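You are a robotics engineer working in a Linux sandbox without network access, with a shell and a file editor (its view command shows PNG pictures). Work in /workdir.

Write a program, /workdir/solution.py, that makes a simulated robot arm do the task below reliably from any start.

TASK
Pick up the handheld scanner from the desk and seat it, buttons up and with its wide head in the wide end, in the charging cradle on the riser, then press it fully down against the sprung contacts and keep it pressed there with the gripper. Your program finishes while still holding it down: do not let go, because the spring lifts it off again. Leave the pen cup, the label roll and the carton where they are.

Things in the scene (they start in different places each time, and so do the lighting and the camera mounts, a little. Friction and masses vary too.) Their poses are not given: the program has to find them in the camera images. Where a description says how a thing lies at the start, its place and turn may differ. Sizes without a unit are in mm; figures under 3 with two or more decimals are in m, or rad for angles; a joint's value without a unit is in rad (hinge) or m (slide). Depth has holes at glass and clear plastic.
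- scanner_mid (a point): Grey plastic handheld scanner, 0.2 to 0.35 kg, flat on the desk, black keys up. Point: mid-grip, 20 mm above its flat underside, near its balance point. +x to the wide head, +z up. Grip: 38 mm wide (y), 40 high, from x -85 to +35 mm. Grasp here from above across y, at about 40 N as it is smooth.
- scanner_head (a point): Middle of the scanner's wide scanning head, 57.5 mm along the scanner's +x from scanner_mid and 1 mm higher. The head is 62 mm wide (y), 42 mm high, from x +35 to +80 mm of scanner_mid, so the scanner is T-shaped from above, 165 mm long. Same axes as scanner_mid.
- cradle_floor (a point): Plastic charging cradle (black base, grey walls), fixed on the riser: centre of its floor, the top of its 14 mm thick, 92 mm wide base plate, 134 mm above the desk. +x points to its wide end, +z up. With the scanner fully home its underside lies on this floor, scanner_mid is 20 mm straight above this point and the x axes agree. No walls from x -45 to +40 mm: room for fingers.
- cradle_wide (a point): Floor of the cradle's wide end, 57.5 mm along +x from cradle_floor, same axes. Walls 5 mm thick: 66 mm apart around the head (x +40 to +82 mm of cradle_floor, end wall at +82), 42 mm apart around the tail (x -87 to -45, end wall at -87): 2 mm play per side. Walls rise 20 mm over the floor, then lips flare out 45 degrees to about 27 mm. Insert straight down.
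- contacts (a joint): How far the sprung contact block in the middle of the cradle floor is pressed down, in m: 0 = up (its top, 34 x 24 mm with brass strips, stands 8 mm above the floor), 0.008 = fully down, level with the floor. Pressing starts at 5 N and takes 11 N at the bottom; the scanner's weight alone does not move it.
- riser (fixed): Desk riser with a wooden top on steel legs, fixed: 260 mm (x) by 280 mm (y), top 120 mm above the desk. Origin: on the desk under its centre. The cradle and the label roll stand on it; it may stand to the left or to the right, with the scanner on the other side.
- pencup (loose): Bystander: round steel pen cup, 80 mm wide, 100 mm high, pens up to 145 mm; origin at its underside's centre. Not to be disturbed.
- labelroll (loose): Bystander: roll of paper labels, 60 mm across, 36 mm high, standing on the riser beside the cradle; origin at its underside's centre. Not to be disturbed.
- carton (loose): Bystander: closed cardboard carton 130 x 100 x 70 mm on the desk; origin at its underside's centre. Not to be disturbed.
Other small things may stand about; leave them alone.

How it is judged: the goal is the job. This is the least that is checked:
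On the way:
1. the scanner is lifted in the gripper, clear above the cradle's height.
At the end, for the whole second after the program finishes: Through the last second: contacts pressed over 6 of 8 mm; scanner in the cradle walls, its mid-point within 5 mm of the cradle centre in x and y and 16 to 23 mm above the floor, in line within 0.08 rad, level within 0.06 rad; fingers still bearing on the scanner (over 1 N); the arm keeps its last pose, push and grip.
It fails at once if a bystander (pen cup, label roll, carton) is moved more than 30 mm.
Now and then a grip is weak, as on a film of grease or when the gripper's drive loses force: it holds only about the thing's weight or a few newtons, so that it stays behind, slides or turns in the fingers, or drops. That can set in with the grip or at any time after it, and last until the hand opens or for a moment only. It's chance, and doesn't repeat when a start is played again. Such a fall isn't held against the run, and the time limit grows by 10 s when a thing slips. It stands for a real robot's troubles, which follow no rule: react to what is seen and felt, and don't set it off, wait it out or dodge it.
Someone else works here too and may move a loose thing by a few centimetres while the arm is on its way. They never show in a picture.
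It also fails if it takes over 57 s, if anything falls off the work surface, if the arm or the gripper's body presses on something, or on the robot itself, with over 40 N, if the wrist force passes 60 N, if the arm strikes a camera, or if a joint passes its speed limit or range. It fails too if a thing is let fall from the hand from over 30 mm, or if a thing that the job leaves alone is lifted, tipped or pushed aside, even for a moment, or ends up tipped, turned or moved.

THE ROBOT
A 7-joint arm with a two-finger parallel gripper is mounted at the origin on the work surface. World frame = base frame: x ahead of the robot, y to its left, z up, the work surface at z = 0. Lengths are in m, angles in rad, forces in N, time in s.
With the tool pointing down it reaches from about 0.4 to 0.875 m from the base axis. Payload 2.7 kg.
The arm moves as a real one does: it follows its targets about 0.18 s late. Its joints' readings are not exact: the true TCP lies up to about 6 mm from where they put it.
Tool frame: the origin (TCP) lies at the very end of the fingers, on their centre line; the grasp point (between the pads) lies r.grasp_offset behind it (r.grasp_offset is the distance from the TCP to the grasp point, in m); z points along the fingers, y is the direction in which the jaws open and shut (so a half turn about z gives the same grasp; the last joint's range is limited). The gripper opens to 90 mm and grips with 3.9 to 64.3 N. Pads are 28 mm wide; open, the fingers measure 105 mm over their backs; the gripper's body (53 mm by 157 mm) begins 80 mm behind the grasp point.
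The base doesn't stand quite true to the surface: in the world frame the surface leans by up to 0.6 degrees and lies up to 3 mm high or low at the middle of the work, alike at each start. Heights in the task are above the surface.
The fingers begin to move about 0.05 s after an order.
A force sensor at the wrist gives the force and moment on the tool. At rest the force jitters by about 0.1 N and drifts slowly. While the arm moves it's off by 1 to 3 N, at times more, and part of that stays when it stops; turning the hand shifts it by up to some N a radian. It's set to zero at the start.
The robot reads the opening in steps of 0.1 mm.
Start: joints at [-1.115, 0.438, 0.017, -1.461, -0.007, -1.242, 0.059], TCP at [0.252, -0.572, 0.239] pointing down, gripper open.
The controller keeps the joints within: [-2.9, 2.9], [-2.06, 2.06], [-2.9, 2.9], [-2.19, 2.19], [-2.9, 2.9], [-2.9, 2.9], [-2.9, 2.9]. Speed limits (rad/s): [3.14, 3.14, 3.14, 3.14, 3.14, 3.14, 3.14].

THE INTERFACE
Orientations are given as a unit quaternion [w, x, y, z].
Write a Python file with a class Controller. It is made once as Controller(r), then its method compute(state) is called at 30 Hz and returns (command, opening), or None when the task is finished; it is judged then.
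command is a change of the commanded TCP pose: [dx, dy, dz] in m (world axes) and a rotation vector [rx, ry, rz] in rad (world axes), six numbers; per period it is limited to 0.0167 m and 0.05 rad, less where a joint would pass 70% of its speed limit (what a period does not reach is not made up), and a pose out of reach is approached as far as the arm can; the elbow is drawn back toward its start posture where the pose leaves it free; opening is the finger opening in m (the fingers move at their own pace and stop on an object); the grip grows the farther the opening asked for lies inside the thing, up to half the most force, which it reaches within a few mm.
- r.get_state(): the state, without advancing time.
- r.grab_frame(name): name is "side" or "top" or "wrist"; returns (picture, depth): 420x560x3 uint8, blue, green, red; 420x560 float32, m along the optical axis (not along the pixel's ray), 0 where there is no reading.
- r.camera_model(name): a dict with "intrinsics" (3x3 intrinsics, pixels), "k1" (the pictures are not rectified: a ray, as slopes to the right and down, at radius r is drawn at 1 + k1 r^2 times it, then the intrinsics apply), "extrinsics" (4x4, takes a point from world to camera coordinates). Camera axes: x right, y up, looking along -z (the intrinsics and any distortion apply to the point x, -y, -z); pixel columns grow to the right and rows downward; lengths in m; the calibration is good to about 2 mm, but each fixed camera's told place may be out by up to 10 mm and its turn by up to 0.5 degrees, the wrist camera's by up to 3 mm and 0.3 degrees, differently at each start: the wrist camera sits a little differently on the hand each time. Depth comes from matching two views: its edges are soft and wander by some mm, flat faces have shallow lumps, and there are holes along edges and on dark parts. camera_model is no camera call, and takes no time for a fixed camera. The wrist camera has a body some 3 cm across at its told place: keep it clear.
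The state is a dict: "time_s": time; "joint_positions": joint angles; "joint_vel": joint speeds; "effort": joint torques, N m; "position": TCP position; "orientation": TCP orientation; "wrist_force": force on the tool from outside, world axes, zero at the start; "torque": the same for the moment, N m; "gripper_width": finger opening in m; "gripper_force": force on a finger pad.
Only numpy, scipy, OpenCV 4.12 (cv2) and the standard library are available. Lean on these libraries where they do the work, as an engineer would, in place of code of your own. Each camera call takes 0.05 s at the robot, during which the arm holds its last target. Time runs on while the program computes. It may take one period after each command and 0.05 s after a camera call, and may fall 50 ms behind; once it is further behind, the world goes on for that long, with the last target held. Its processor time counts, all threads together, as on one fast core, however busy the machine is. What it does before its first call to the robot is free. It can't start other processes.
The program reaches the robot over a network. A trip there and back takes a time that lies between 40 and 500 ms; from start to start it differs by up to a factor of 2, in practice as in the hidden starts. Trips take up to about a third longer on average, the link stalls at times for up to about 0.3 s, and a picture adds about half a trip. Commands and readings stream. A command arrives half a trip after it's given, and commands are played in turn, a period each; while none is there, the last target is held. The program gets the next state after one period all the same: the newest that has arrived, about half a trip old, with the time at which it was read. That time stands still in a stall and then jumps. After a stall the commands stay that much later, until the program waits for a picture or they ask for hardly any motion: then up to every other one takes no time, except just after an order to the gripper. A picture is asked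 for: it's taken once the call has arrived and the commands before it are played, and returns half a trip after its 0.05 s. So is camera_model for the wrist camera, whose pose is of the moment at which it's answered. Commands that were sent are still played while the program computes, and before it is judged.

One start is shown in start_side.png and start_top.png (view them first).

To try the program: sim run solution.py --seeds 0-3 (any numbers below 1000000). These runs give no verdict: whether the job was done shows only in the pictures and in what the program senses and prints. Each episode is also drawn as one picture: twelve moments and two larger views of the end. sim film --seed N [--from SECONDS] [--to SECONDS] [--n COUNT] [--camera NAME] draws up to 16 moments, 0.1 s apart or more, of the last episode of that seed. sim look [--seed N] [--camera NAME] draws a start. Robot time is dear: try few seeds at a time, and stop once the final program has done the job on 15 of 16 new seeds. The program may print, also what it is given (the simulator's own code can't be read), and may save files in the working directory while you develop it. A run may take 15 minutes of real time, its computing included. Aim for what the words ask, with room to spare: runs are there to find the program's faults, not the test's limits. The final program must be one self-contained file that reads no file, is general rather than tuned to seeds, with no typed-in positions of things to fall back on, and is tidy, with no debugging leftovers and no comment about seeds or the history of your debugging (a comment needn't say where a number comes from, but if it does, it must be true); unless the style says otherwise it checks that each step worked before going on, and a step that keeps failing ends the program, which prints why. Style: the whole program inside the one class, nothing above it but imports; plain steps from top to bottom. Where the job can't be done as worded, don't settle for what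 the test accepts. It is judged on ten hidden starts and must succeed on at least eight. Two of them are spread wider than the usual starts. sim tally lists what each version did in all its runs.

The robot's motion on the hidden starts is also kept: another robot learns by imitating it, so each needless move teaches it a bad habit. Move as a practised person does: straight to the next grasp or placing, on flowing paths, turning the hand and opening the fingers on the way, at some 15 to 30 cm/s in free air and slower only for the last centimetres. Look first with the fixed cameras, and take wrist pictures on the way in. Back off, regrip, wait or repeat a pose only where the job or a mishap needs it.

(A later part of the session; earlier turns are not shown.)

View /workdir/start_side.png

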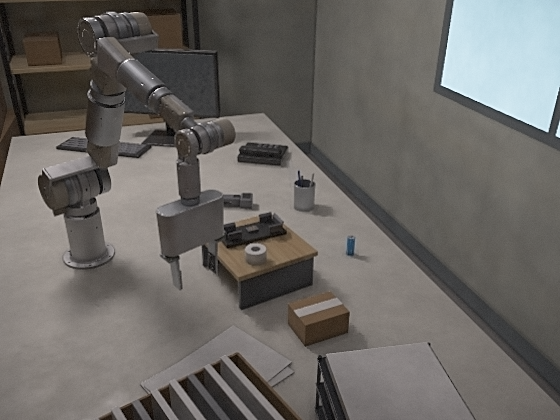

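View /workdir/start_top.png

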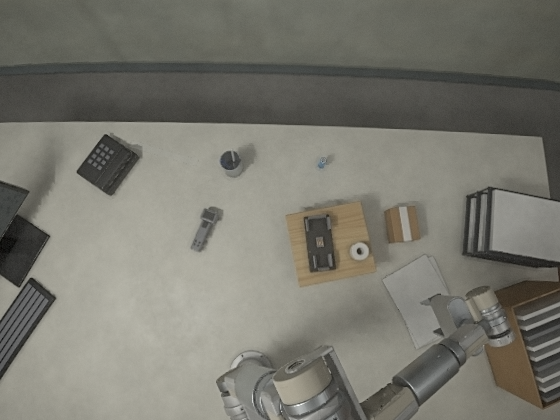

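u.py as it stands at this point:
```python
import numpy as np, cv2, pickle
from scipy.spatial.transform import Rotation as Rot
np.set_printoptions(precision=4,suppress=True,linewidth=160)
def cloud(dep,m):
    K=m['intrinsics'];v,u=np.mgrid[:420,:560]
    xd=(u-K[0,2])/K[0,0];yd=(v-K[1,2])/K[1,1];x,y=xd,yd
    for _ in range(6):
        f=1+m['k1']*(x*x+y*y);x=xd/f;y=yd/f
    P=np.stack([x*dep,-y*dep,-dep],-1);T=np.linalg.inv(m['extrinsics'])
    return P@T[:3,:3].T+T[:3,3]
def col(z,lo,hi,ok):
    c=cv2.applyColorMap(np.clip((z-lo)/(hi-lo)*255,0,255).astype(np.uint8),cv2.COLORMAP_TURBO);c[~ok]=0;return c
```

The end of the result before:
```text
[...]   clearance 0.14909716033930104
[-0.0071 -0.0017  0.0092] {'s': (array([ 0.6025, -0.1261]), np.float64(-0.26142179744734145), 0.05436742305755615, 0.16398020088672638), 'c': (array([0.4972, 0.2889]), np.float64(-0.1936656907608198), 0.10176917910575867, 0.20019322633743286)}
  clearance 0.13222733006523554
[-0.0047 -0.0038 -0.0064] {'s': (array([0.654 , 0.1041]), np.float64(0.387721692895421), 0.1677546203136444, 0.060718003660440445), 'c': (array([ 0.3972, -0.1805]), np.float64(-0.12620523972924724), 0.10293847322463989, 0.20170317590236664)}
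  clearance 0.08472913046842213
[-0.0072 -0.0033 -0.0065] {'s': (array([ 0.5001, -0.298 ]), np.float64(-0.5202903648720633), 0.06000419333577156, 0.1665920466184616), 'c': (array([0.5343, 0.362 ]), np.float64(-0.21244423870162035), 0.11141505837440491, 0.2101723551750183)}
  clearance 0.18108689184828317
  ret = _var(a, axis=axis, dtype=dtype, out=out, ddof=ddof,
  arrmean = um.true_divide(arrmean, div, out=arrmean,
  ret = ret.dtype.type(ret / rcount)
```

```bash
cd /workdir; (cat u.py; sed -n '2,/^if __name__/p' c.py | head -n -1; cat <<'E'
import time
class Controller:
    def __init__(s,r):
        s.r=r;s.g=s.run();s.log=[];s.pics=[];s.op=.09;s.tag=''
    def compute(s,st):
        s.st=st
        c=next(s.g,None)
        if c is None:
            pickle.dump((s.log,s.pics),open(f'd/p1_{int(s.key*1000)}.pkl','wb'));print(s.key);return None
        s.log.append(dict(st,cp=s.p.copy(),cy=s.yaw,tag=s.tag,op=s.op))
        return c,s.op
    def move(s,p,yaw,T):
        p0,y0=s.p.copy(),s.yaw;n=int(T*30)
        for i in range(1,n+1):
            t=i/n;a=t*t*(3-2*t);q=p0+(np.array(p)-p0)*a;y=y0+(yaw-y0)*a
            c=np.r_[q-s.p,0,0,y-s.yaw];s.p=q;s.yaw=y;yield c
    def wait(s,T):
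        for i in range(int(T*30)):yield np.zeros(6)
    def pic(s,tag):
        a=s.r.get_state();f=s.r.grab_frame('wrist');b=s.r.get_state();m=s.r.camera_model('wrist');c=s.r.get_state()
        s.pics.append((tag,f,m,a,b,c))
    def run(s):
        s.p=s.st['position'].copy();R=Rot.from_quat(s.st['orientation'],scalar_first=True).as_matrix();s.yaw=np.arctan2(R[1,0],R[0,0])
        f=s.r.grab_frame('top');m=s.r.camera_model('top');s.pics.append(('top',f,m,0,0,0))
        o,c,P,h=coarse(*f,m);S,sy=o['s'][:2];C,cy=o['c'][:2];s.key=S[0];print(o)
        s.tag='go';yield from s.move([*S,.22],sy,3.6);s.pic('mv');yield from s.wait(.6);s.pic('s22')
        print(s.st['joint_positions'],s.st['position']-s.p)
        for z in (.14,.08):
            yield from s.move([*S,z],sy,.7);yield from s.wait(.5);s.pic(f's{z}')
        yield from s.move([*S,.014],sy,.9);yield from s.wait(.5);s.pic('s0')
        s.tag='close';s.op=.025;yield from s.wait(1.3);s.pic('grip');print(s.st['gripper_width'],s.st['gripper_force'])
        s.tag='lift';yield from s.move([*S,.24],sy,1.4);yield from s.wait(.3);s.pic('lift')
        s.tag='carry';yield from s.move([*C,.24],cy,3.4);yield from s.wait(.5);s.pic('c24')
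        for z in (.21,.185):
            yield from s.move([*C,z],cy,.5);yield from s.wait(.5);s.pic(f'c{z}')
        s.tag='press';f0=s.st['wrist_force'].copy()
        while s.p[2]>.135 and np.linalg.norm(s.st['wrist_force']-f0)<16:
            s.p=s.p+[0,0,-.0004];yield np.array([0,0,-.0004,0,0,0])
        s.tag='hold';yield from s.wait(1);s.pic('end')
E
) > probe1.py; sim run probe1.py --seeds 1-3; ls d pics
```

```text
seed 1: ran (26.28 s)
  peaks (forces smoothed over 0.04 s; joint_speed as a share of its limit): {'wrist_N': 10.42, 'joint_speed': 0.22}
  printed:
    numpy/_core/_methods.py:222: RuntimeWarning: Degrees of freedom <= 0 for slice
      ret = _var(a, axis=axis, dtype=dtype, out=out, ddof=ddof,
    numpy/_core/_methods.py:180: RuntimeWarning: invalid value encountered in divide
      arrmean = um.true_divide(arrmean, div, out=arrmean,
    numpy/_core/_methods.py:214: RuntimeWarning: invalid value encountered in scalar divide
      ret = ret.dtype.type(ret / rcount)
    {'s': (array([0.4504, 0.3603]), np.float64(0.20327803608262668), 0.16559332609176636, 0.06843721866607666), 'c': (array([ 0.3947, -0.1315]), np.float64(0.26132945887877396), 0.20187267661094666, 0.09935542196035385)}
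    [ 0.4168  0.3188  0.4064 -1.6895 -0.1374 -1.1617  0.6558] [ 0.0004 -0.001   0.001 ]
    0.037908 18.678894639015198
    0.4504374227323136
seed 2: ran (26.69 s)
  peaks (forces smoothed over 0.04 s; joint_speed as a share of its limit): {'wrist_N': 17.23, 'joint_speed': 0.3}; upsets: ['scanner was moved 19 mm at 5.5 s']
  printed:
    {'s': (array([ 0.4586, -0.2774]), np.float64(-2.8305415740573445), 0.16955432295799255, 0.06474296003580093), 'c': (array([0.5754, 0.212 ]), np.float64(-0.21864168015588106), 0.10503067821264267, 0.20456470549106598)}
    [-0.3974  0.3066 -0.1025 -1.7037  0.0368 -1.1334  2.3166] [0.0016 0.0024 0.0008]
    0.037908 32.10146248340607
    0.45855022702815496
seed 3: stopped at 8.57 s: the force at the wrist passed 60 N (8.57 s)
  peaks (forces smoothed over 0.04 s; joint_speed as a share of its limit): {'wrist_N': 61.9, 'joint_speed': 0.31}; upsets: ['scanner was moved 25 mm at 2.8 s']
  printed:
    {'s': (array([0.5484, 0.1434]), np.float64(3.1062722306378685), 0.061639487743377686, 0.16622157394886017), 'c': (array([ 0.5254, -0.085 ]), np.float64(0.025896142724214026), 0.20897865295410156, 0.09563196450471878)}
    [-0.0173  0.2996  0.4211 -1.7169 -0.1342 -1.1536 -2.4043] [ 0.0002 -0.0009  0.0009]
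seed 1 drawn, picture: /workdir/pics/film_9_1.png
seed 2 drawn, picture: /workdir/pics/film_9_2.png
seed 3 drawn, picture: /workdir/pics/film_9_3.png
3 run
d:
p1_450.pkl
p1_458.pkl
s0_0.pkl
s0_1.pkl
s0_2.pkl
s0_3.pkl
s0_4.pkl
s0_5.pkl

pics:
film_9_1.png
film_9_2.png
film_9_3.png
look_1.png
look_2.png
look_3.png
look_4.png
look_5.png
look_6.png
look_7.png
```

```bash
cd /workdir; cat > v1.py <<'E'
from u import *
import sys
for f in ('450','458'):
    log,pics=pickle.load(open(f'd/p1_{f}.pkl','rb'))
    ims=[]
    for tag,(im,dep),m,a,b,c in pics[1:]:
        print(tag,a['time_s'],b['time_s'],c['time_s'],b['position'])
        if tag in('s22','s0.08','grip','c24','c0.185','end'):
            P=cloud(dep,m);z0=0 if tag[0] in 'sg' else .12
            ims.append(np.vstack([im,col(P[...,2],z0-.01,z0+.1,dep>0)]))
    cv2.imwrite(f'w{f}.png',np.vstack([np.hstack(ims[:3]),np.hstack(ims[3:])]))
    for i,l in enumerate(log):
        if l['tag']=='close' and i%2==0 or l['tag']in('press','hold') and i%4==0 or l['tag']in('lift','carry') and i%10==0:
            print(l['tag'],'%.2f'%l['time_s'],l['cp'],l['position'],l['wrist_force'].round(1),l['torque'].round(2),'%.4f %.1f'%(l['gripper_width'],l['gripper_force']))
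E
python3 v1.py
```

View /workdir/w450.png

View /workdir/pics/film_9_2.png

```text
mv 3.7333 3.9 3.975 [0.4487 0.3574 0.2218]
s22 4.575 4.7417 4.8333 [0.4505 0.3595 0.2209]
s0.14 6.0333 6.1917 6.275 [0.4488 0.3581 0.1395]
s0.08 7.475 7.6417 7.725 [0.449  0.3585 0.0799]
s0 9.125 9.3 9.375 [0.4494 0.3589 0.0143]
grip 10.675 10.85 10.9333 [0.4507 0.3602 0.0148]
lift 12.625 12.8 12.875 [0.4504 0.3597 0.2402]
c24 16.775 16.9417 17.0333 [ 0.3964 -0.1313  0.2402]
c0.21 18.025 18.2 18.2833 [ 0.3948 -0.1318  0.2107]
c0.185 19.2833 19.45 19.5333 [ 0.3949 -0.1317  0.1857]
end 24.7 24.8667 24.95 [ 0.3948 -0.132   0.1368]
close 9.12 [0.4504 0.3603 0.014 ] [0.45   0.3594 0.0148] [0.2 1.3 0.3] [ 0.02 -0.01  0.02] 0.0896 0.0
close 9.44 [0.4504 0.3603 0.014 ] [0.4492 0.3586 0.0141] [0.2 1.3 0.2] [ 0.03 -0.01  0.02] 0.0896 0.0
close 9.52 [0.4504 0.3603 0.014 ] [0.4491 0.3586 0.0141] [0.3 1.3 0.2] [ 0.03 -0.02  0.02] 0.0894 0.0
close 9.58 [0.4504 0.3603 0.014 ] [0.4491 0.3586 0.014 ] [0.3 1.5 0.3] [ 0.02 -0.02  0.02] 0.0847 0.0
close 9.64 [0.4504 0.3603 0.014 ] [0.4491 0.3586 0.014 ] [ 0.2  1.1 -0.1] [ 0.02 -0.    0.02] 0.0785 0.0
close 9.71 [0.4504 0.3603 0.014 ] [0.4496 0.359  0.0143] [0.5 1.5 0.4] [ 0.03 -0.01  0.02] 0.0708 0.0
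close 9.78 [0.4504 0.3603 0.014 ] [0.4501 0.3594 0.0146] [0.3 1.1 0.5] [ 0.02 -0.01  0.02] 0.0618 0.0
close 9.84 [0.4504 0.3603 0.014 ] [0.4503 0.3596 0.0147] [0.3 1.2 0.3] [ 0.02 -0.01  0.02] 0.0548 0.0
close 9.92 [0.4504 0.3603 0.014 ] [0.4505 0.3596 0.0147] [0.3 0.7 0.1] [-0.05 -0.05  0.03] 0.0459 0.1
close 9.97 [0.4504 0.3603 0.014 ] [0.4506 0.3595 0.0147] [0.1 0.7 0. ] [-0.07 -0.01  0.02] 0.0388 0.2
close 10.05 [0.4504 0.3603 0.014 ] [0.4506 0.3596 0.0147] [0.3 0.7 0.2] [-0.14 -0.01  0.01] 0.0379 32.1
close 10.11 [0.4504 0.3603 0.014 ] [0.4506 0.3597 0.0147] [ 0.1  0.6 -0. ] [-0.16  0.01  0.02] 0.0379 32.1
close 10.18 [0.4504 0.3603 0.014 ] [0.4506 0.3598 0.0148] [-0.   0.4 -0.2] [-0.12  0.05  0.03] 0.0379 32.1
close 10.24 [0.4504 0.3603 0.014 ] [0.4506 0.3599 0.0147] [ 0.4  0.7 -0.6] [-0.06 -0.    0.02] 0.0379 19.5
close 10.31 [0.4504 0.3603 0.014 ] [0.4506 0.36   0.0148] [ 0.3  0.6 -0.9] [-0.07  0.01  0.02] 0.0379 18.7
close 10.38 [0.4504 0.3603 0.014 ] [0.4506 0.36   0.0147] [ 0.3  0.7 -1. ] [-0.06  0.02  0.02] 0.0379 18.7
close 10.45 [0.4504 0.3603 0.014 ] [0.4506 0.3601 0.0147] [ 0.2  0.8 -1.1] [-0.04  0.02  0.03] 0.0379 18.7
close 10.52 [0.4504 0.3603 0.014 ] [0.4506 0.3601 0.0148] [ 0.2  0.7 -1.3] [-0.04  0.03  0.02] 0.0379 18.7
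close 10.57 [0.4504 0.3603 0.014 ] [0.4506 0.3601 0.0148] [ 0.1  0.9 -1.5] [-0.03  0.03  0.03] 0.0379 18.7
close 10.65 [0.4504 0.3603 0.014 ] [0.4506 0.3602 0.0148] [ 0.2  0.9 -1.6] [-0.02  0.04  0.02] 0.0379 18.7
lift 10.96 [0.4504 0.3603 0.0155] [0.4508 0.3603 0.0149] [ 0.2  1.2 -1.6] [0.02 0.05 0.02] 0.0379 18.7
lift 11.30 [0.4504 0.3603 0.0588] [0.4492 0.3588 0.0175] [-0.2  2.  -2.5] [ 0.1  -0.01  0.01] 0.0379 18.7
lift 11.62 [0.4504 0.3603 0.1351] [0.4507 0.3597 0.0692] [-0.2  0.5 -0.2] [ 0.03 -0.    0.02] 0.0254 0.0
lift 11.97 [0.4504 0.3603 0.2077] [0.4511 0.3601 0.148 ] [ 1.6 -0.6  0.2] [ 0.02 -0.    0.02] 0.0250 0.0
lift 12.30 [0.4504 0.3603 0.24  ] [0.4513 0.3602 0.2157] [1.2 1.  0.9] [ 0.02 -0.01  0.02] 0.0250 0.0
carry 12.62 [0.4504 0.3602 0.24  ] [0.4507 0.36   0.2396] [0.3 1.3 0.3] [ 0.02 -0.01  0.03] 0.0250 0.0
carry 13.21 [0.4486 0.3444 0.24  ] [0.4508 0.3592 0.2418] [0.5 1.5 0.5] [ 0.03 -0.01  0.02] 0.0250 0.0
carry 13.55 [0.4443 0.3063 0.24  ] [0.4469 0.3401 0.2418] [0.1 1.8 0.8] [ 0.04 -0.01  0.02] 0.0250 0.0
carry 13.88 [0.4381 0.2516 0.24  ] [0.4436 0.2982 0.2412] [1.3 1.  0.2] [ 0.04 -0.01  0.02] 0.0250 0.0
carry 14.21 [0.4307 0.1858 0.24  ] [0.4375 0.2415 0.2411] [0.1 0.8 1.6] [ 0.03 -0.01  0.03] 0.0250 0.0
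carry 14.55 [0.4226 0.1144 0.24  ] [0.4297 0.1731 0.2412] [-0.3  2.2 -0.2] [ 0.03 -0.01  0.02] 0.0250 0.0
carry 14.88 [0.4145 0.043  0.24  ] [0.4214 0.1016 0.2412] [1.1 0.8 2. ] [ 0.02 -0.    0.02] 0.0250 0.0
carry 15.21 [ 0.407  -0.0228  0.24  ] [0.4134 0.0328 0.2412] [-0.5  0.4 -1.4] [ 0.01 -0.    0.03] 0.0250 0.0
carry 15.54 [ 0.4008 -0.0775  0.24  ] [ 0.4058 -0.0315  0.2412] [-0.4  1.4  0.2] [ 0.01 -0.01  0.03] 0.0250 0.0
carry 15.88 [ 0.3965 -0.1155  0.24  ] [ 0.3956 -0.0836  0.241 ] [-0.4  0.6 -0.3] [-0.    0.01  0.03] 0.0250 0.0
carry 16.21 [ 0.3947 -0.1313  0.24  ] [ 0.3939 -0.1186  0.2413] [-0.4  1.5 -0.4] [-0.   -0.01  0.02] 0.0250 0.0
carry 16.55 [ 0.3947 -0.1315  0.24  ] [ 0.3934 -0.1341  0.2408] [ 0.   1.1 -0.2] [-0.    0.    0.02] 0.0250 0.0
carry 17.13 [ 0.3947 -0.1315  0.2347] [ 0.3966 -0.1319  0.2403] [ 0.   1.4 -0.1] [ 0.02 -0.    0.02] 0.0250 0.0
carry 17.47 [ 0.3947 -0.1315  0.2104] [ 0.3951 -0.1324  0.2331] [0.8 1.3 0.3] [ 0.02 -0.    0.02] 0.0250 0.0
carry 17.80 [ 0.3947 -0.1315  0.21  ] [ 0.3944 -0.1324  0.2125] [ 0.3  1.5 -0.1] [ 0.02 -0.01  0.03] 0.0250 0.0
carry 18.38 [ 0.3947 -0.1315  0.2056] [ 0.3948 -0.1317  0.2106] [0.3 1.3 0.3] [ 0.01 -0.01  0.02] 0.0250 0.0
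carry 18.71 [ 0.3947 -0.1315  0.1853] [ 0.3951 -0.1321  0.2031] [0.4 0.2 0.4] [ 0.02 -0.01  0.02] 0.0250 0.0
carry 19.05 [ 0.3947 -0.1315  0.185 ] [ 0.3945 -0.1319  0.1865] [ 0.3  1.3 -0.2] [ 0.01 -0.01  0.02] 0.0250 0.0
press 19.57 [ 0.3947 -0.1315  0.1842] [ 0.3948 -0.1317  0.1857] [0.4 1.1 0.1] [ 0.02 -0.    0.02] 0.0250 0.0
press 19.69 [ 0.3947 -0.1315  0.1826] [ 0.3948 -0.1317  0.1856] [0.3 1.  0.2] [ 0.02 -0.01  0.02] 0.0250 0.0
press 19.82 [ 0.3947 -0.1315  0.181 ] [ 0.395  -0.1318  0.1852] [0.7 0.9 0.1] [ 0.02 -0.    0.02] 0.0250 0.0
press 19.96 [ 0.3947 -0.1315  0.1794] [ 0.395  -0.1318  0.1841] [0.4 1.2 0.3] [ 0.02 -0.01  0.02] 0.0250 0.0
press 20.10 [ 0.3947 -0.1315  0.1778] [ 0.3948 -0.132   0.1822] [ 0.1  1.4 -0.3] [ 0.01 -0.01  0.02] 0.0250 0.0
press 20.23 [ 0.3947 -0.1315  0.1762] [ 0.3948 -0.1321  0.1805] [0.4 1.8 0.2] [ 0.02 -0.01  0.02] 0.0250 0.0
press 20.37 [ 0.3947 -0.1315  0.1746] [ 0.3947 -0.1322  0.1789] [0.3 1.1 0.1] [ 0.02 -0.01  0.02] 0.0250 0.0
press 20.50 [ 0.3947 -0.1315  0.173 ] [ 0.3948 -0.1319  0.1772] [ 0.5  1.3 -0.1] [ 0.01 -0.01  0.02] 0.0250 0.0
press 20.62 [ 0.3947 -0.1315  0.1714] [ 0.3948 -0.1319  0.1757] [0.2 0.6 0.1] [ 0.02 -0.01  0.02] 0.0250 0.0
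press 20.77 [ 0.3947 -0.1315  0.1698] [ 0.3948 -0.1319  0.174 ] [0.3 1.  0.2] [ 0.02 -0.01  0.02] 0.0250 0.0
press 20.89 [ 0.3947 -0.1315  0.1682] [ 0.3948 -0.1319  0.1725] [-0.   0.5  0. ] [ 0.02 -0.01  0.02] 0.0250 0.0
press 21.03 [ 0.3947 -0.1315  0.1666] [ 0.3948 -0.1319  0.1708] [0.4 1.3 0.1] [ 0.02 -0.01  0.01] 0.0250 0.0
press 21.17 [ 0.3947 -0.1315  0.165 ] [ 0.3948 -0.1319  0.1692] [ 0.3  1.2 -0.2] [ 0.01 -0.    0.02] 0.0250 0.0
press 21.30 [ 0.3947 -0.1315  0.1634] [ 0.3948 -0.1319  0.1676] [0.5 1.3 0.1] [ 0.02 -0.01  0.03] 0.0250 0.0
press 21.43 [ 0.3947 -0.1315  0.1618] [ 0.3948 -0.1319  0.1661] [0.4 1.2 0.2] [ 0.02 -0.01  0.02] 0.0250 0.0
press 21.56 [ 0.3947 -0.1315  0.1602] [ 0.3948 -0.1319  0.1645] [0.2 1.1 0.2] [ 0.01 -0.01  0.02] 0.0250 0.0
press 21.70 [ 0.3947 -0.1315  0.1586] [ 0.3948 -0.1319  0.1628] [0.4 1.2 0.5] [ 0.02 -0.01  0.02] 0.0250 0.0
press 21.83 [ 0.3947 -0.1315  0.157 ] [ 0.3948 -0.1319  0.1612] [0.5 1.3 0.5] [ 0.02 -0.01  0.02] 0.0250 0.0
press 21.97 [ 0.3947 -0.1315  0.1554] [ 0.3948 -0.1319  0.1596] [ 0.1  1.2 -0.1] [ 0.01 -0.01  0.02] 0.0250 0.0
press 22.09 [ 0.3947 -0.1315  0.1538] [ 0.3948 -0.1319  0.1581] [0.6 1.4 0.2] [ 0.02 -0.01  0.02] 0.0250 0.0
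press 22.23 [ 0.3947 -0.1315  0.1522] [ 0.3948 -0.1319  0.1565] [0.7 1.2 0.1] [ 0.02 -0.01  0.02] 0.0250 0.0
press 22.37 [ 0.3947 -0.1315  0.1506] [ 0.3948 -0.1319  0.1548] [0.1 1.3 0.1] [ 0.02 -0.01  0.02] 0.0250 0.0
press 22.50 [ 0.3947 -0.1315  0.149 ] [ 0.3948 -0.1319  0.1532] [0.  1.1 0.4] [ 0.02 -0.02  0.02] 0.0250 0.0
press 22.62 [ 0.3947 -0.1315  0.1474] [ 0.3948 -0.1319  0.1517] [0.1 1.2 0.4] [ 0.02 -0.02  0.02] 0.0250 0.0
press 22.76 [ 0.3947 -0.1315  0.1458] [ 0.3948 -0.1319  0.1501] [0.4 1.3 0.5] [ 0.02 -0.01  0.02] 0.0250 0.0
press 22.90 [ 0.3947 -0.1315  0.1442] [ 0.3948 -0.1319  0.1484] [0.7 1.4 0.4] [ 0.01 -0.01  0.02] 0.0250 0.0
press 23.02 [ 0.3947 -0.1315  0.1426] [ 0.3948 -0.1319  0.1469] [0.4 1.4 0.2] [ 0.02 -0.01  0.03] 0.0250 0.0
press 23.17 [ 0.3947 -0.1315  0.141 ] [ 0.3948 -0.1319  0.1452] [0.6 1.2 0.1] [ 0.02 -0.01  0.03] 0.0250 0.0
press 23.30 [ 0.3947 -0.1315  0.1394] [ 0.3948 -0.1319  0.1437] [-0.2  2.1  5.4] [0.09 0.17 0.01] 0.0250 2.4
press 23.43 [ 0.3947 -0.1315  0.1378] [ 0.3948 -0.1319  0.1426] [-1.2  2.2  5.8] [ 0.07  0.34 -0.  ] 0.0250 2.8
press 23.56 [ 0.3947 -0.1315  0.1362] [ 0.3948 -0.1319  0.1411] [-1.5  2.7  6.8] [ 0.17  0.37 -0.  ] 0.0250 3.4
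hold 23.69 [ 0.3947 -0.1315  0.135 ] [ 0.3948 -0.1319  0.1396] [-1.4  3.1  7.9] [0.24 0.4  0.01] 0.0249 3.9
hold 23.83 [ 0.3947 -0.1315  0.135 ] [ 0.3948 -0.132   0.138 ] [-1.6  3.2  9.1] [ 0.32  0.44 -0.  ] 0.0249 4.5
hold 23.96 [ 0.3947 -0.1315  0.135 ] [ 0.3948 -0.132   0.1371] [-1.6  3.7  9.6] [0.36 0.45 0.  ] 0.0249 4.8
hold 24.10 [ 0.3947 -0.1315  0.135 ] [ 0.3948 -0.132   0.1369] [-2.   3.6  9.9] [0.36 0.47 0.  ] 0.0249 4.9
hold 24.23 [ 0.3947 -0.1315  0.135 ] [ 0.3948 -0.132   0.1368] [-1.9  3.6  9.9] [ 0.37  0.48 -0.  ] 0.0249 4.9
hold 24.37 [ 0.3947 -0.1315  0.135 ] [ 0.3948 -0.132   0.1368] [-1.8  3.7  9.9] [0.37 0.48 0.  ] 0.0249 4.9
hold 24.49 [ 0.3947 -0.1315  0.135 ] [ 0.3948 -0.132   0.1368] [-1.8  3.7  9.9] [0.37 0.48 0.  ] 0.0249 4.9
hold 24.63 [ 0.3947 -0.1315  0.135 ] [ 0.3948 -0.132   0.1368] [-1.9  3.7 10. ] [0.37 0.48 0.  ] 0.0249 4.9
mv 3.7583 3.9667 4.0833 [ 0.4571 -0.2804  0.2233]
s22 4.6833 4.8917 5.0 [ 0.4595 -0.2764  0.2204]
s0.14 6.2083 6.425 6.5333 [ 0.4587 -0.2778  0.141 ]
s0.08 7.725 7.95 8.0583 [ 0.4589 -0.2776  0.081 ]
s0 9.4583 9.675 9.7833 [ 0.4588 -0.2779  0.0152]
grip 11.0833 11.3 11.4083 [ 0.4589 -0.2777  0.0147]
lift 13.1083 13.3083 13.4333 [ 0.4582 -0.2776  0.2398]
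c24 17.325 17.55 17.6583 [0.5756 0.2114 0.2409]
c0.21 18.6583 18.8833 19.15 [0.5738 0.2109 0.2095]
c0.185 20.15 20.3667 20.4833 [0.5746 0.2112 0.1852]
end 24.9833 25.2333 25.3417 [0.5767 0.208  0.1467]
close 9.46 [ 0.4586 -0.2774  0.014 ] [ 0.4588 -0.2779  0.0152] [-0.4 -0.2  0.2] [0.01 0.   0.  ] 0.0896 0.0
close 9.85 [ 0.4586 -0.2774  0.014 ] [ 0.4588 -0.2778  0.0152] [-0.6 -0.4  0.1] [ 0.01 -0.    0.  ] 0.0896 0.0
close 9.92 [ 0.4586 -0.2774  0.014 ] [ 0.4588 -0.2778  0.0152] [-0.5 -0.4  0.1] [0.02 0.   0.01] 0.0896 0.0
close 9.98 [ 0.4586 -0.2774  0.014 ] [ 0.4588 -0.2778  0.0152] [-0.6 -0.3  0.1] [0.01 0.   0.01] 0.0876 0.0
close 10.04 [ 0.4586 -0.2774  0.014 ] [ 0.4588 -0.2778  0.0151] [-0.6 -0.2  0.2] [0.01 0.   0.01] 0.0821 0.0
close 10.12 [ 0.4586 -0.2774  0.014 ] [ 0.4589 -0.2779  0.015 ] [-0.  -1.3  0.5] [-0.17 -0.06  0.02] 0.0737 0.3
close 10.18 [ 0.4586 -0.2774  0.014 ] [ 0.4588 -0.278   0.0148] [-0.3 -1.6  0.7] [-0.2  -0.08 -0.  ] 0.0658 0.4
close 10.24 [ 0.4586 -0.2774  0.014 ] [ 0.4587 -0.278   0.0147] [-0.2 -1.5  0.9] [-0.2  -0.07  0.01] 0.0589 0.4
close 10.31 [ 0.4586 -0.2774  0.014 ] [ 0.4587 -0.278   0.0147] [-0.1 -1.4  0.6] [-0.19 -0.07 -0.  ] 0.0508 0.4
close 10.38 [ 0.4586 -0.2774  0.014 ] [ 0.4587 -0.278   0.0147] [-0.2 -1.1  0.3] [-0.16 -0.05  0.01] 0.0419 0.3
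close 10.44 [ 0.4586 -0.2774  0.014 ] [ 0.4587 -0.2779  0.0147] [-0.9  1.   3.4] [0.21 0.04 0.03] 0.0379 32.1
close 10.52 [ 0.4586 -0.2774  0.014 ] [ 0.4587 -0.2779  0.0147] [-0.8  0.5  1.9] [0.11 0.03 0.03] 0.0379 32.1
close 10.58 [ 0.4586 -0.2774  0.014 ] [ 0.4587 -0.2779  0.0147] [-0.7  0.3  1.9] [0.1  0.04 0.02] 0.0379 32.1
close 10.65 [ 0.4586 -0.2774  0.014 ] [ 0.4587 -0.2779  0.0147] [-0.8  0.5  2.1] [0.1  0.04 0.04] 0.0379 32.1
close 10.72 [ 0.4586 -0.2774  0.014 ] [ 0.4587 -0.2779  0.0147] [-1.4 -0.2  2.2] [-0.1   0.17  0.01] 0.0379 32.1
close 10.78 [ 0.4586 -0.2774  0.014 ] [ 0.4588 -0.2778  0.0147] [-1.5 -1.4  2.9] [-0.34  0.18 -0.03] 0.0379 32.1
close 10.85 [ 0.4586 -0.2774  0.014 ] [ 0.4589 -0.2778  0.0147] [-1.6 -1.6  3.1] [-0.37  0.19 -0.03] 0.0379 32.1
close 10.91 [ 0.4586 -0.2774  0.014 ] [ 0.4589 -0.2778  0.0147] [-1.6 -1.7  3.1] [-0.37  0.19 -0.03] 0.0379 32.1
close 10.98 [ 0.4586 -0.2774  0.014 ] [ 0.4589 -0.2777  0.0147] [-1.4 -1.3  3.2] [-0.33  0.16  0.  ] 0.0379 32.1
close 11.05 [ 0.4586 -0.2774  0.014 ] [ 0.4589 -0.2777  0.0147] [-1.4 -1.3  3.2] [-0.31  0.15  0.02] 0.0379 32.1
lift 11.44 [ 0.4586 -0.2774  0.0155] [ 0.4589 -0.2777  0.0147] [-2.6  0.3  8.2] [-0.01  0.39  0.05] 0.0379 32.1
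lift 11.78 [ 0.4586 -0.2774  0.0588] [ 0.4575 -0.2768  0.0153] [-0.1 -0.6 -3.7] [-0.05  0.05  0.01] 0.0379 32.1
lift 12.11 [ 0.4586 -0.2774  0.1351] [ 0.456  -0.2747  0.061 ] [-0.5 -0.1 -4.2] [-0.04  0.03  0.01] 0.0379 32.1
lift 12.44 [ 0.4586 -0.2774  0.2077] [ 0.4579 -0.2738  0.1365] [ 0.6 -0.4 -2.6] [-0.03  0.05  0.01] 0.0379 32.1
lift 12.78 [ 0.4586 -0.2774  0.24  ] [ 0.4582 -0.2746  0.2066] [ 0.6  0.8 -2.6] [-0.03  0.05  0.  ] 0.0379 32.1
carry 13.11 [ 0.4586 -0.2773  0.24  ] [ 0.459  -0.2764  0.2379] [ 0.  -0.2 -3. ] [-0.02  0.05  0.01] 0.0379 32.1
carry 13.77 [ 0.4623 -0.2615  0.24  ] [ 0.4588 -0.2775  0.2412] [-0.6 -0.4 -3.7] [-0.05  0.08  0.01] 0.0379 32.1
carry 14.10 [ 0.4714 -0.2237  0.24  ] [ 0.4624 -0.2612  0.2425] [ 0.8 -1.  -3.4] [-0.03  0.06  0.  ] 0.0379 32.1
carry 14.43 [ 0.4844 -0.1693  0.24  ] [ 0.4714 -0.2221  0.2418] [ 0.2 -1.6 -2.8] [-0.06  0.05  0.01] 0.0379 32.1
carry 14.77 [ 0.5    -0.1037  0.24  ] [ 0.485  -0.166   0.2418] [-1.1  0.4 -2.5] [-0.06  0.04  0.  ] 0.0379 32.1
carry 15.10 [ 0.517  -0.0327  0.24  ] [ 0.5008 -0.1004  0.2419] [-2.8  1.5 -2.6] [-0.06  0.02  0.01] 0.0379 32.1
carry 15.43 [0.534  0.0384 0.24  ] [ 0.5154 -0.0295  0.2422] [-0.8 -0.2 -2.5] [-0.04  0.06  0.01] 0.0379 32.1
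carry 15.76 [0.5496 0.1039 0.24  ] [0.5324 0.0392 0.2434] [ 0.4  2.  -1.5] [-0.03 -0.02 -0.  ] 0.0379 32.1
carry 16.09 [0.5626 0.1583 0.24  ] [0.548  0.1041 0.2435] [-0.5  2.1 -2.6] [-0.01 -0.04  0.  ] 0.0379 32.1
carry 16.43 [0.5716 0.1962 0.24  ] [0.5611 0.1591 0.2437] [-0.1  0.2 -3.4] [ 0.   -0.05  0.  ] 0.0379 32.1
carry 16.77 [0.5754 0.2119 0.24  ] [0.5697 0.196  0.2438] [-1.1 -0.6 -2.9] [ 0.   -0.07  0.  ] 0.0379 32.1
carry 17.10 [0.5754 0.212  0.24  ] [0.5748 0.2125 0.2419] [ 0.4  1.3 -3.5] [ 0.02 -0.06 -0.  ] 0.0379 32.1
carry 17.77 [0.5754 0.212  0.2347] [0.5755 0.2116 0.2409] [-0.1  0.2 -3.5] [ 0.   -0.07 -0.  ] 0.0379 32.1
carry 18.09 [0.5754 0.212  0.2104] [0.5778 0.2122 0.2362] [ 1.   0.5 -2.3] [ 0.02 -0.14  0.  ] 0.0379 32.1
carry 18.43 [0.5754 0.212  0.21  ] [0.5755 0.2116 0.2124] [ 0.1  0.5 -3.2] [-0.01 -0.06 -0.  ] 0.0379 32.1
carry 19.25 [0.5754 0.212  0.2056] [0.575  0.2114 0.2104] [-0.1  0.2 -3.1] [-0.   -0.07  0.  ] 0.0379 32.1
carry 19.58 [0.5754 0.212  0.1853] [0.5785 0.2128 0.2065] [ 0.2  0.2 -2.8] [ 0.01 -0.12 -0.  ] 0.0379 32.1
carry 19.91 [0.5754 0.212  0.185 ] [0.5759 0.2118 0.1874] [-0.6  0.3 -3.9] [-0.01 -0.06 -0.  ] 0.0379 32.1
press 20.52 [0.5754 0.212  0.1842] [0.5743 0.2111 0.1849] [-0.1  0.2 -3.3] [-0.   -0.06  0.01] 0.0379 32.1
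press 20.65 [0.5754 0.212  0.1826] [0.5743 0.2111 0.1849] [ 0.   0.2 -3.3] [ 0.   -0.07  0.01] 0.0379 32.1
press 20.78 [0.5754 0.212  0.181 ] [0.5744 0.2112 0.1844] [ 0.2  0.4 -3.2] [ 0.01 -0.08 -0.  ] 0.0379 32.1
press 20.92 [0.5754 0.212  0.1794] [0.5747 0.2113 0.1833] [ 0.1  0.2 -3. ] [-0.01 -0.07 -0.01] 0.0379 32.1
press 21.05 [0.5754 0.212  0.1778] [0.575  0.2114 0.182 ] [ 0.   0.6 -2.8] [-0.   -0.06 -0.  ] 0.0379 32.1
press 21.18 [0.5754 0.212  0.1762] [0.5754 0.2116 0.1807] [-0.4  0.3 -3.1] [-0.   -0.06 -0.01] 0.0379 32.1
press 21.32 [0.5754 0.212  0.1746] [0.5758 0.2118 0.1794] [-0.2  0.7 -3. ] [-0.01 -0.05  0.  ] 0.0379 32.1
press 21.45 [0.5754 0.212  0.173 ] [0.5762 0.2119 0.1782] [-0.2  0.1 -3.2] [-0.   -0.06  0.  ] 0.0379 32.1
press 21.58 [0.5754 0.212  0.1714] [0.5767 0.2121 0.1769] [-0.3  0.  -3.1] [-0.01 -0.06 -0.  ] 0.0379 32.1
press 21.72 [0.5754 0.212  0.1698] [0.5772 0.2123 0.1757] [-0.4 -0.1 -2.6] [-0.01 -0.06  0.  ] 0.0379 32.1
press 21.85 [0.5754 0.212  0.1682] [0.5776 0.2125 0.1744] [ 0.5 -0.3 -2.9] [ 0.01 -0.09  0.  ] 0.0379 32.1
press 21.98 [0.5754 0.212  0.1666] [0.5765 0.212  0.172 ] [ 0.2 -0.5 -3.2] [-0.   -0.05  0.01] 0.0379 32.1
press 22.12 [0.5754 0.212  0.165 ] [0.576  0.2116 0.17  ] [-0.3 -0.9 -1.2] [-0.18 -0.09 -0.05] 0.0379 32.1
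press 22.25 [0.5754 0.212  0.1634] [0.5762 0.2107 0.1688] [-1.3 -2.5  1.1] [-0.49 -0.07 -0.14] 0.0379 32.1
press 22.38 [0.5754 0.212  0.1618] [0.5763 0.2099 0.1677] [-1.8 -4.4  5.1] [-0.88 -0.03 -0.25] 0.0379 32.1
press 22.52 [0.5754 0.212  0.1602] [0.5765 0.2091 0.1664] [-2.9 -5.5  5.9] [-1.15  0.09 -0.29] 0.0379 32.1
press 22.65 [0.5754 0.212  0.1586] [0.5761 0.2088 0.1648] [-3.9 -6.8  7.6] [-1.36  0.23 -0.29] 0.0379 32.1
press 22.78 [0.5754 0.212  0.157 ] [0.5763 0.2083 0.1631] [-0.7 -5.9 -1.9] [-1.42  0.23 -0.55] 0.0379 32.1
press 22.92 [0.5754 0.212  0.1554] [0.5757 0.2082 0.1598] [-0.3 -5.7 -0.2] [-1.27  0.   -0.72] 0.0379 32.2
press 23.05 [0.5754 0.212  0.1538] [0.5757 0.2082 0.1582] [-0.8 -5.6 -0.3] [-1.27  0.02 -0.74] 0.0379 32.2
press 23.18 [0.5754 0.212  0.1522] [0.5758 0.2082 0.1567] [-0.3 -5.7  0.3] [-1.27  0.01 -0.74] 0.0379 32.2
press 23.32 [0.5754 0.212  0.1506] [0.5758 0.2082 0.1553] [-1.3 -5.5  5.1] [-1.26  0.28 -0.74] 0.0379 32.2
press 23.45 [0.5754 0.212  0.149 ] [0.5759 0.2081 0.1546] [-2.2 -6.   6. ] [-1.33  0.53 -0.73] 0.0379 32.2
press 23.58 [0.5754 0.212  0.1474] [0.5759 0.2081 0.1532] [-2.1 -6.1  7.1] [-1.31  0.58 -0.74] 0.0379 32.2
press 23.72 [0.5754 0.212  0.1458] [0.5759 0.2081 0.1518] [-2.5 -6.   8.1] [-1.32  0.67 -0.74] 0.0379 32.2
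press 23.85 [0.5754 0.212  0.1442] [0.576  0.2081 0.1504] [-2.6 -6.4  9.2] [-1.33  0.76 -0.74] 0.0379 32.2
hold 23.98 [0.5754 0.212  0.143 ] [0.576  0.2081 0.1491] [-3.  -6.3 11.2] [-1.31  0.93 -0.73] 0.0379 32.2
hold 24.12 [0.5754 0.212  0.143 ] [0.5763 0.2081 0.1481] [-2.7 -6.4 13. ] [-1.31  1.04 -0.54] 0.0379 32.2
hold 24.24 [0.5754 0.212  0.143 ] [0.5766 0.2081 0.1472] [-2.7 -6.7 14. ] [-1.26  1.04 -0.51] 0.0379 32.2
hold 24.38 [0.5754 0.212  0.143 ] [0.5766 0.208  0.1469] [-2.8 -6.8 14.4] [-1.23  1.05 -0.5 ] 0.0379 32.1
hold 24.51 [0.5754 0.212  0.143 ] [0.5766 0.208  0.1469] [-2.6 -6.7 15.2] [-1.2   1.03 -0.5 ] 0.0379 32.1
hold 24.65 [0.5754 0.212  0.143 ] [0.5767 0.208  0.1469] [-2.1 -6.6 15.5] [-1.15  0.96 -0.5 ] 0.0379 32.1
hold 24.78 [0.5754 0.212  0.143 ] [0.5767 0.208  0.1468] [-1.6 -6.4 15.4] [-1.12  0.82 -0.51] 0.0379 32.1
hold 24.92 [0.5754 0.212  0.143 ] [0.5767 0.208  0.1468] [-1.4 -6.3 15.9] [-1.08  0.78 -0.51] 0.0379 32.1
```

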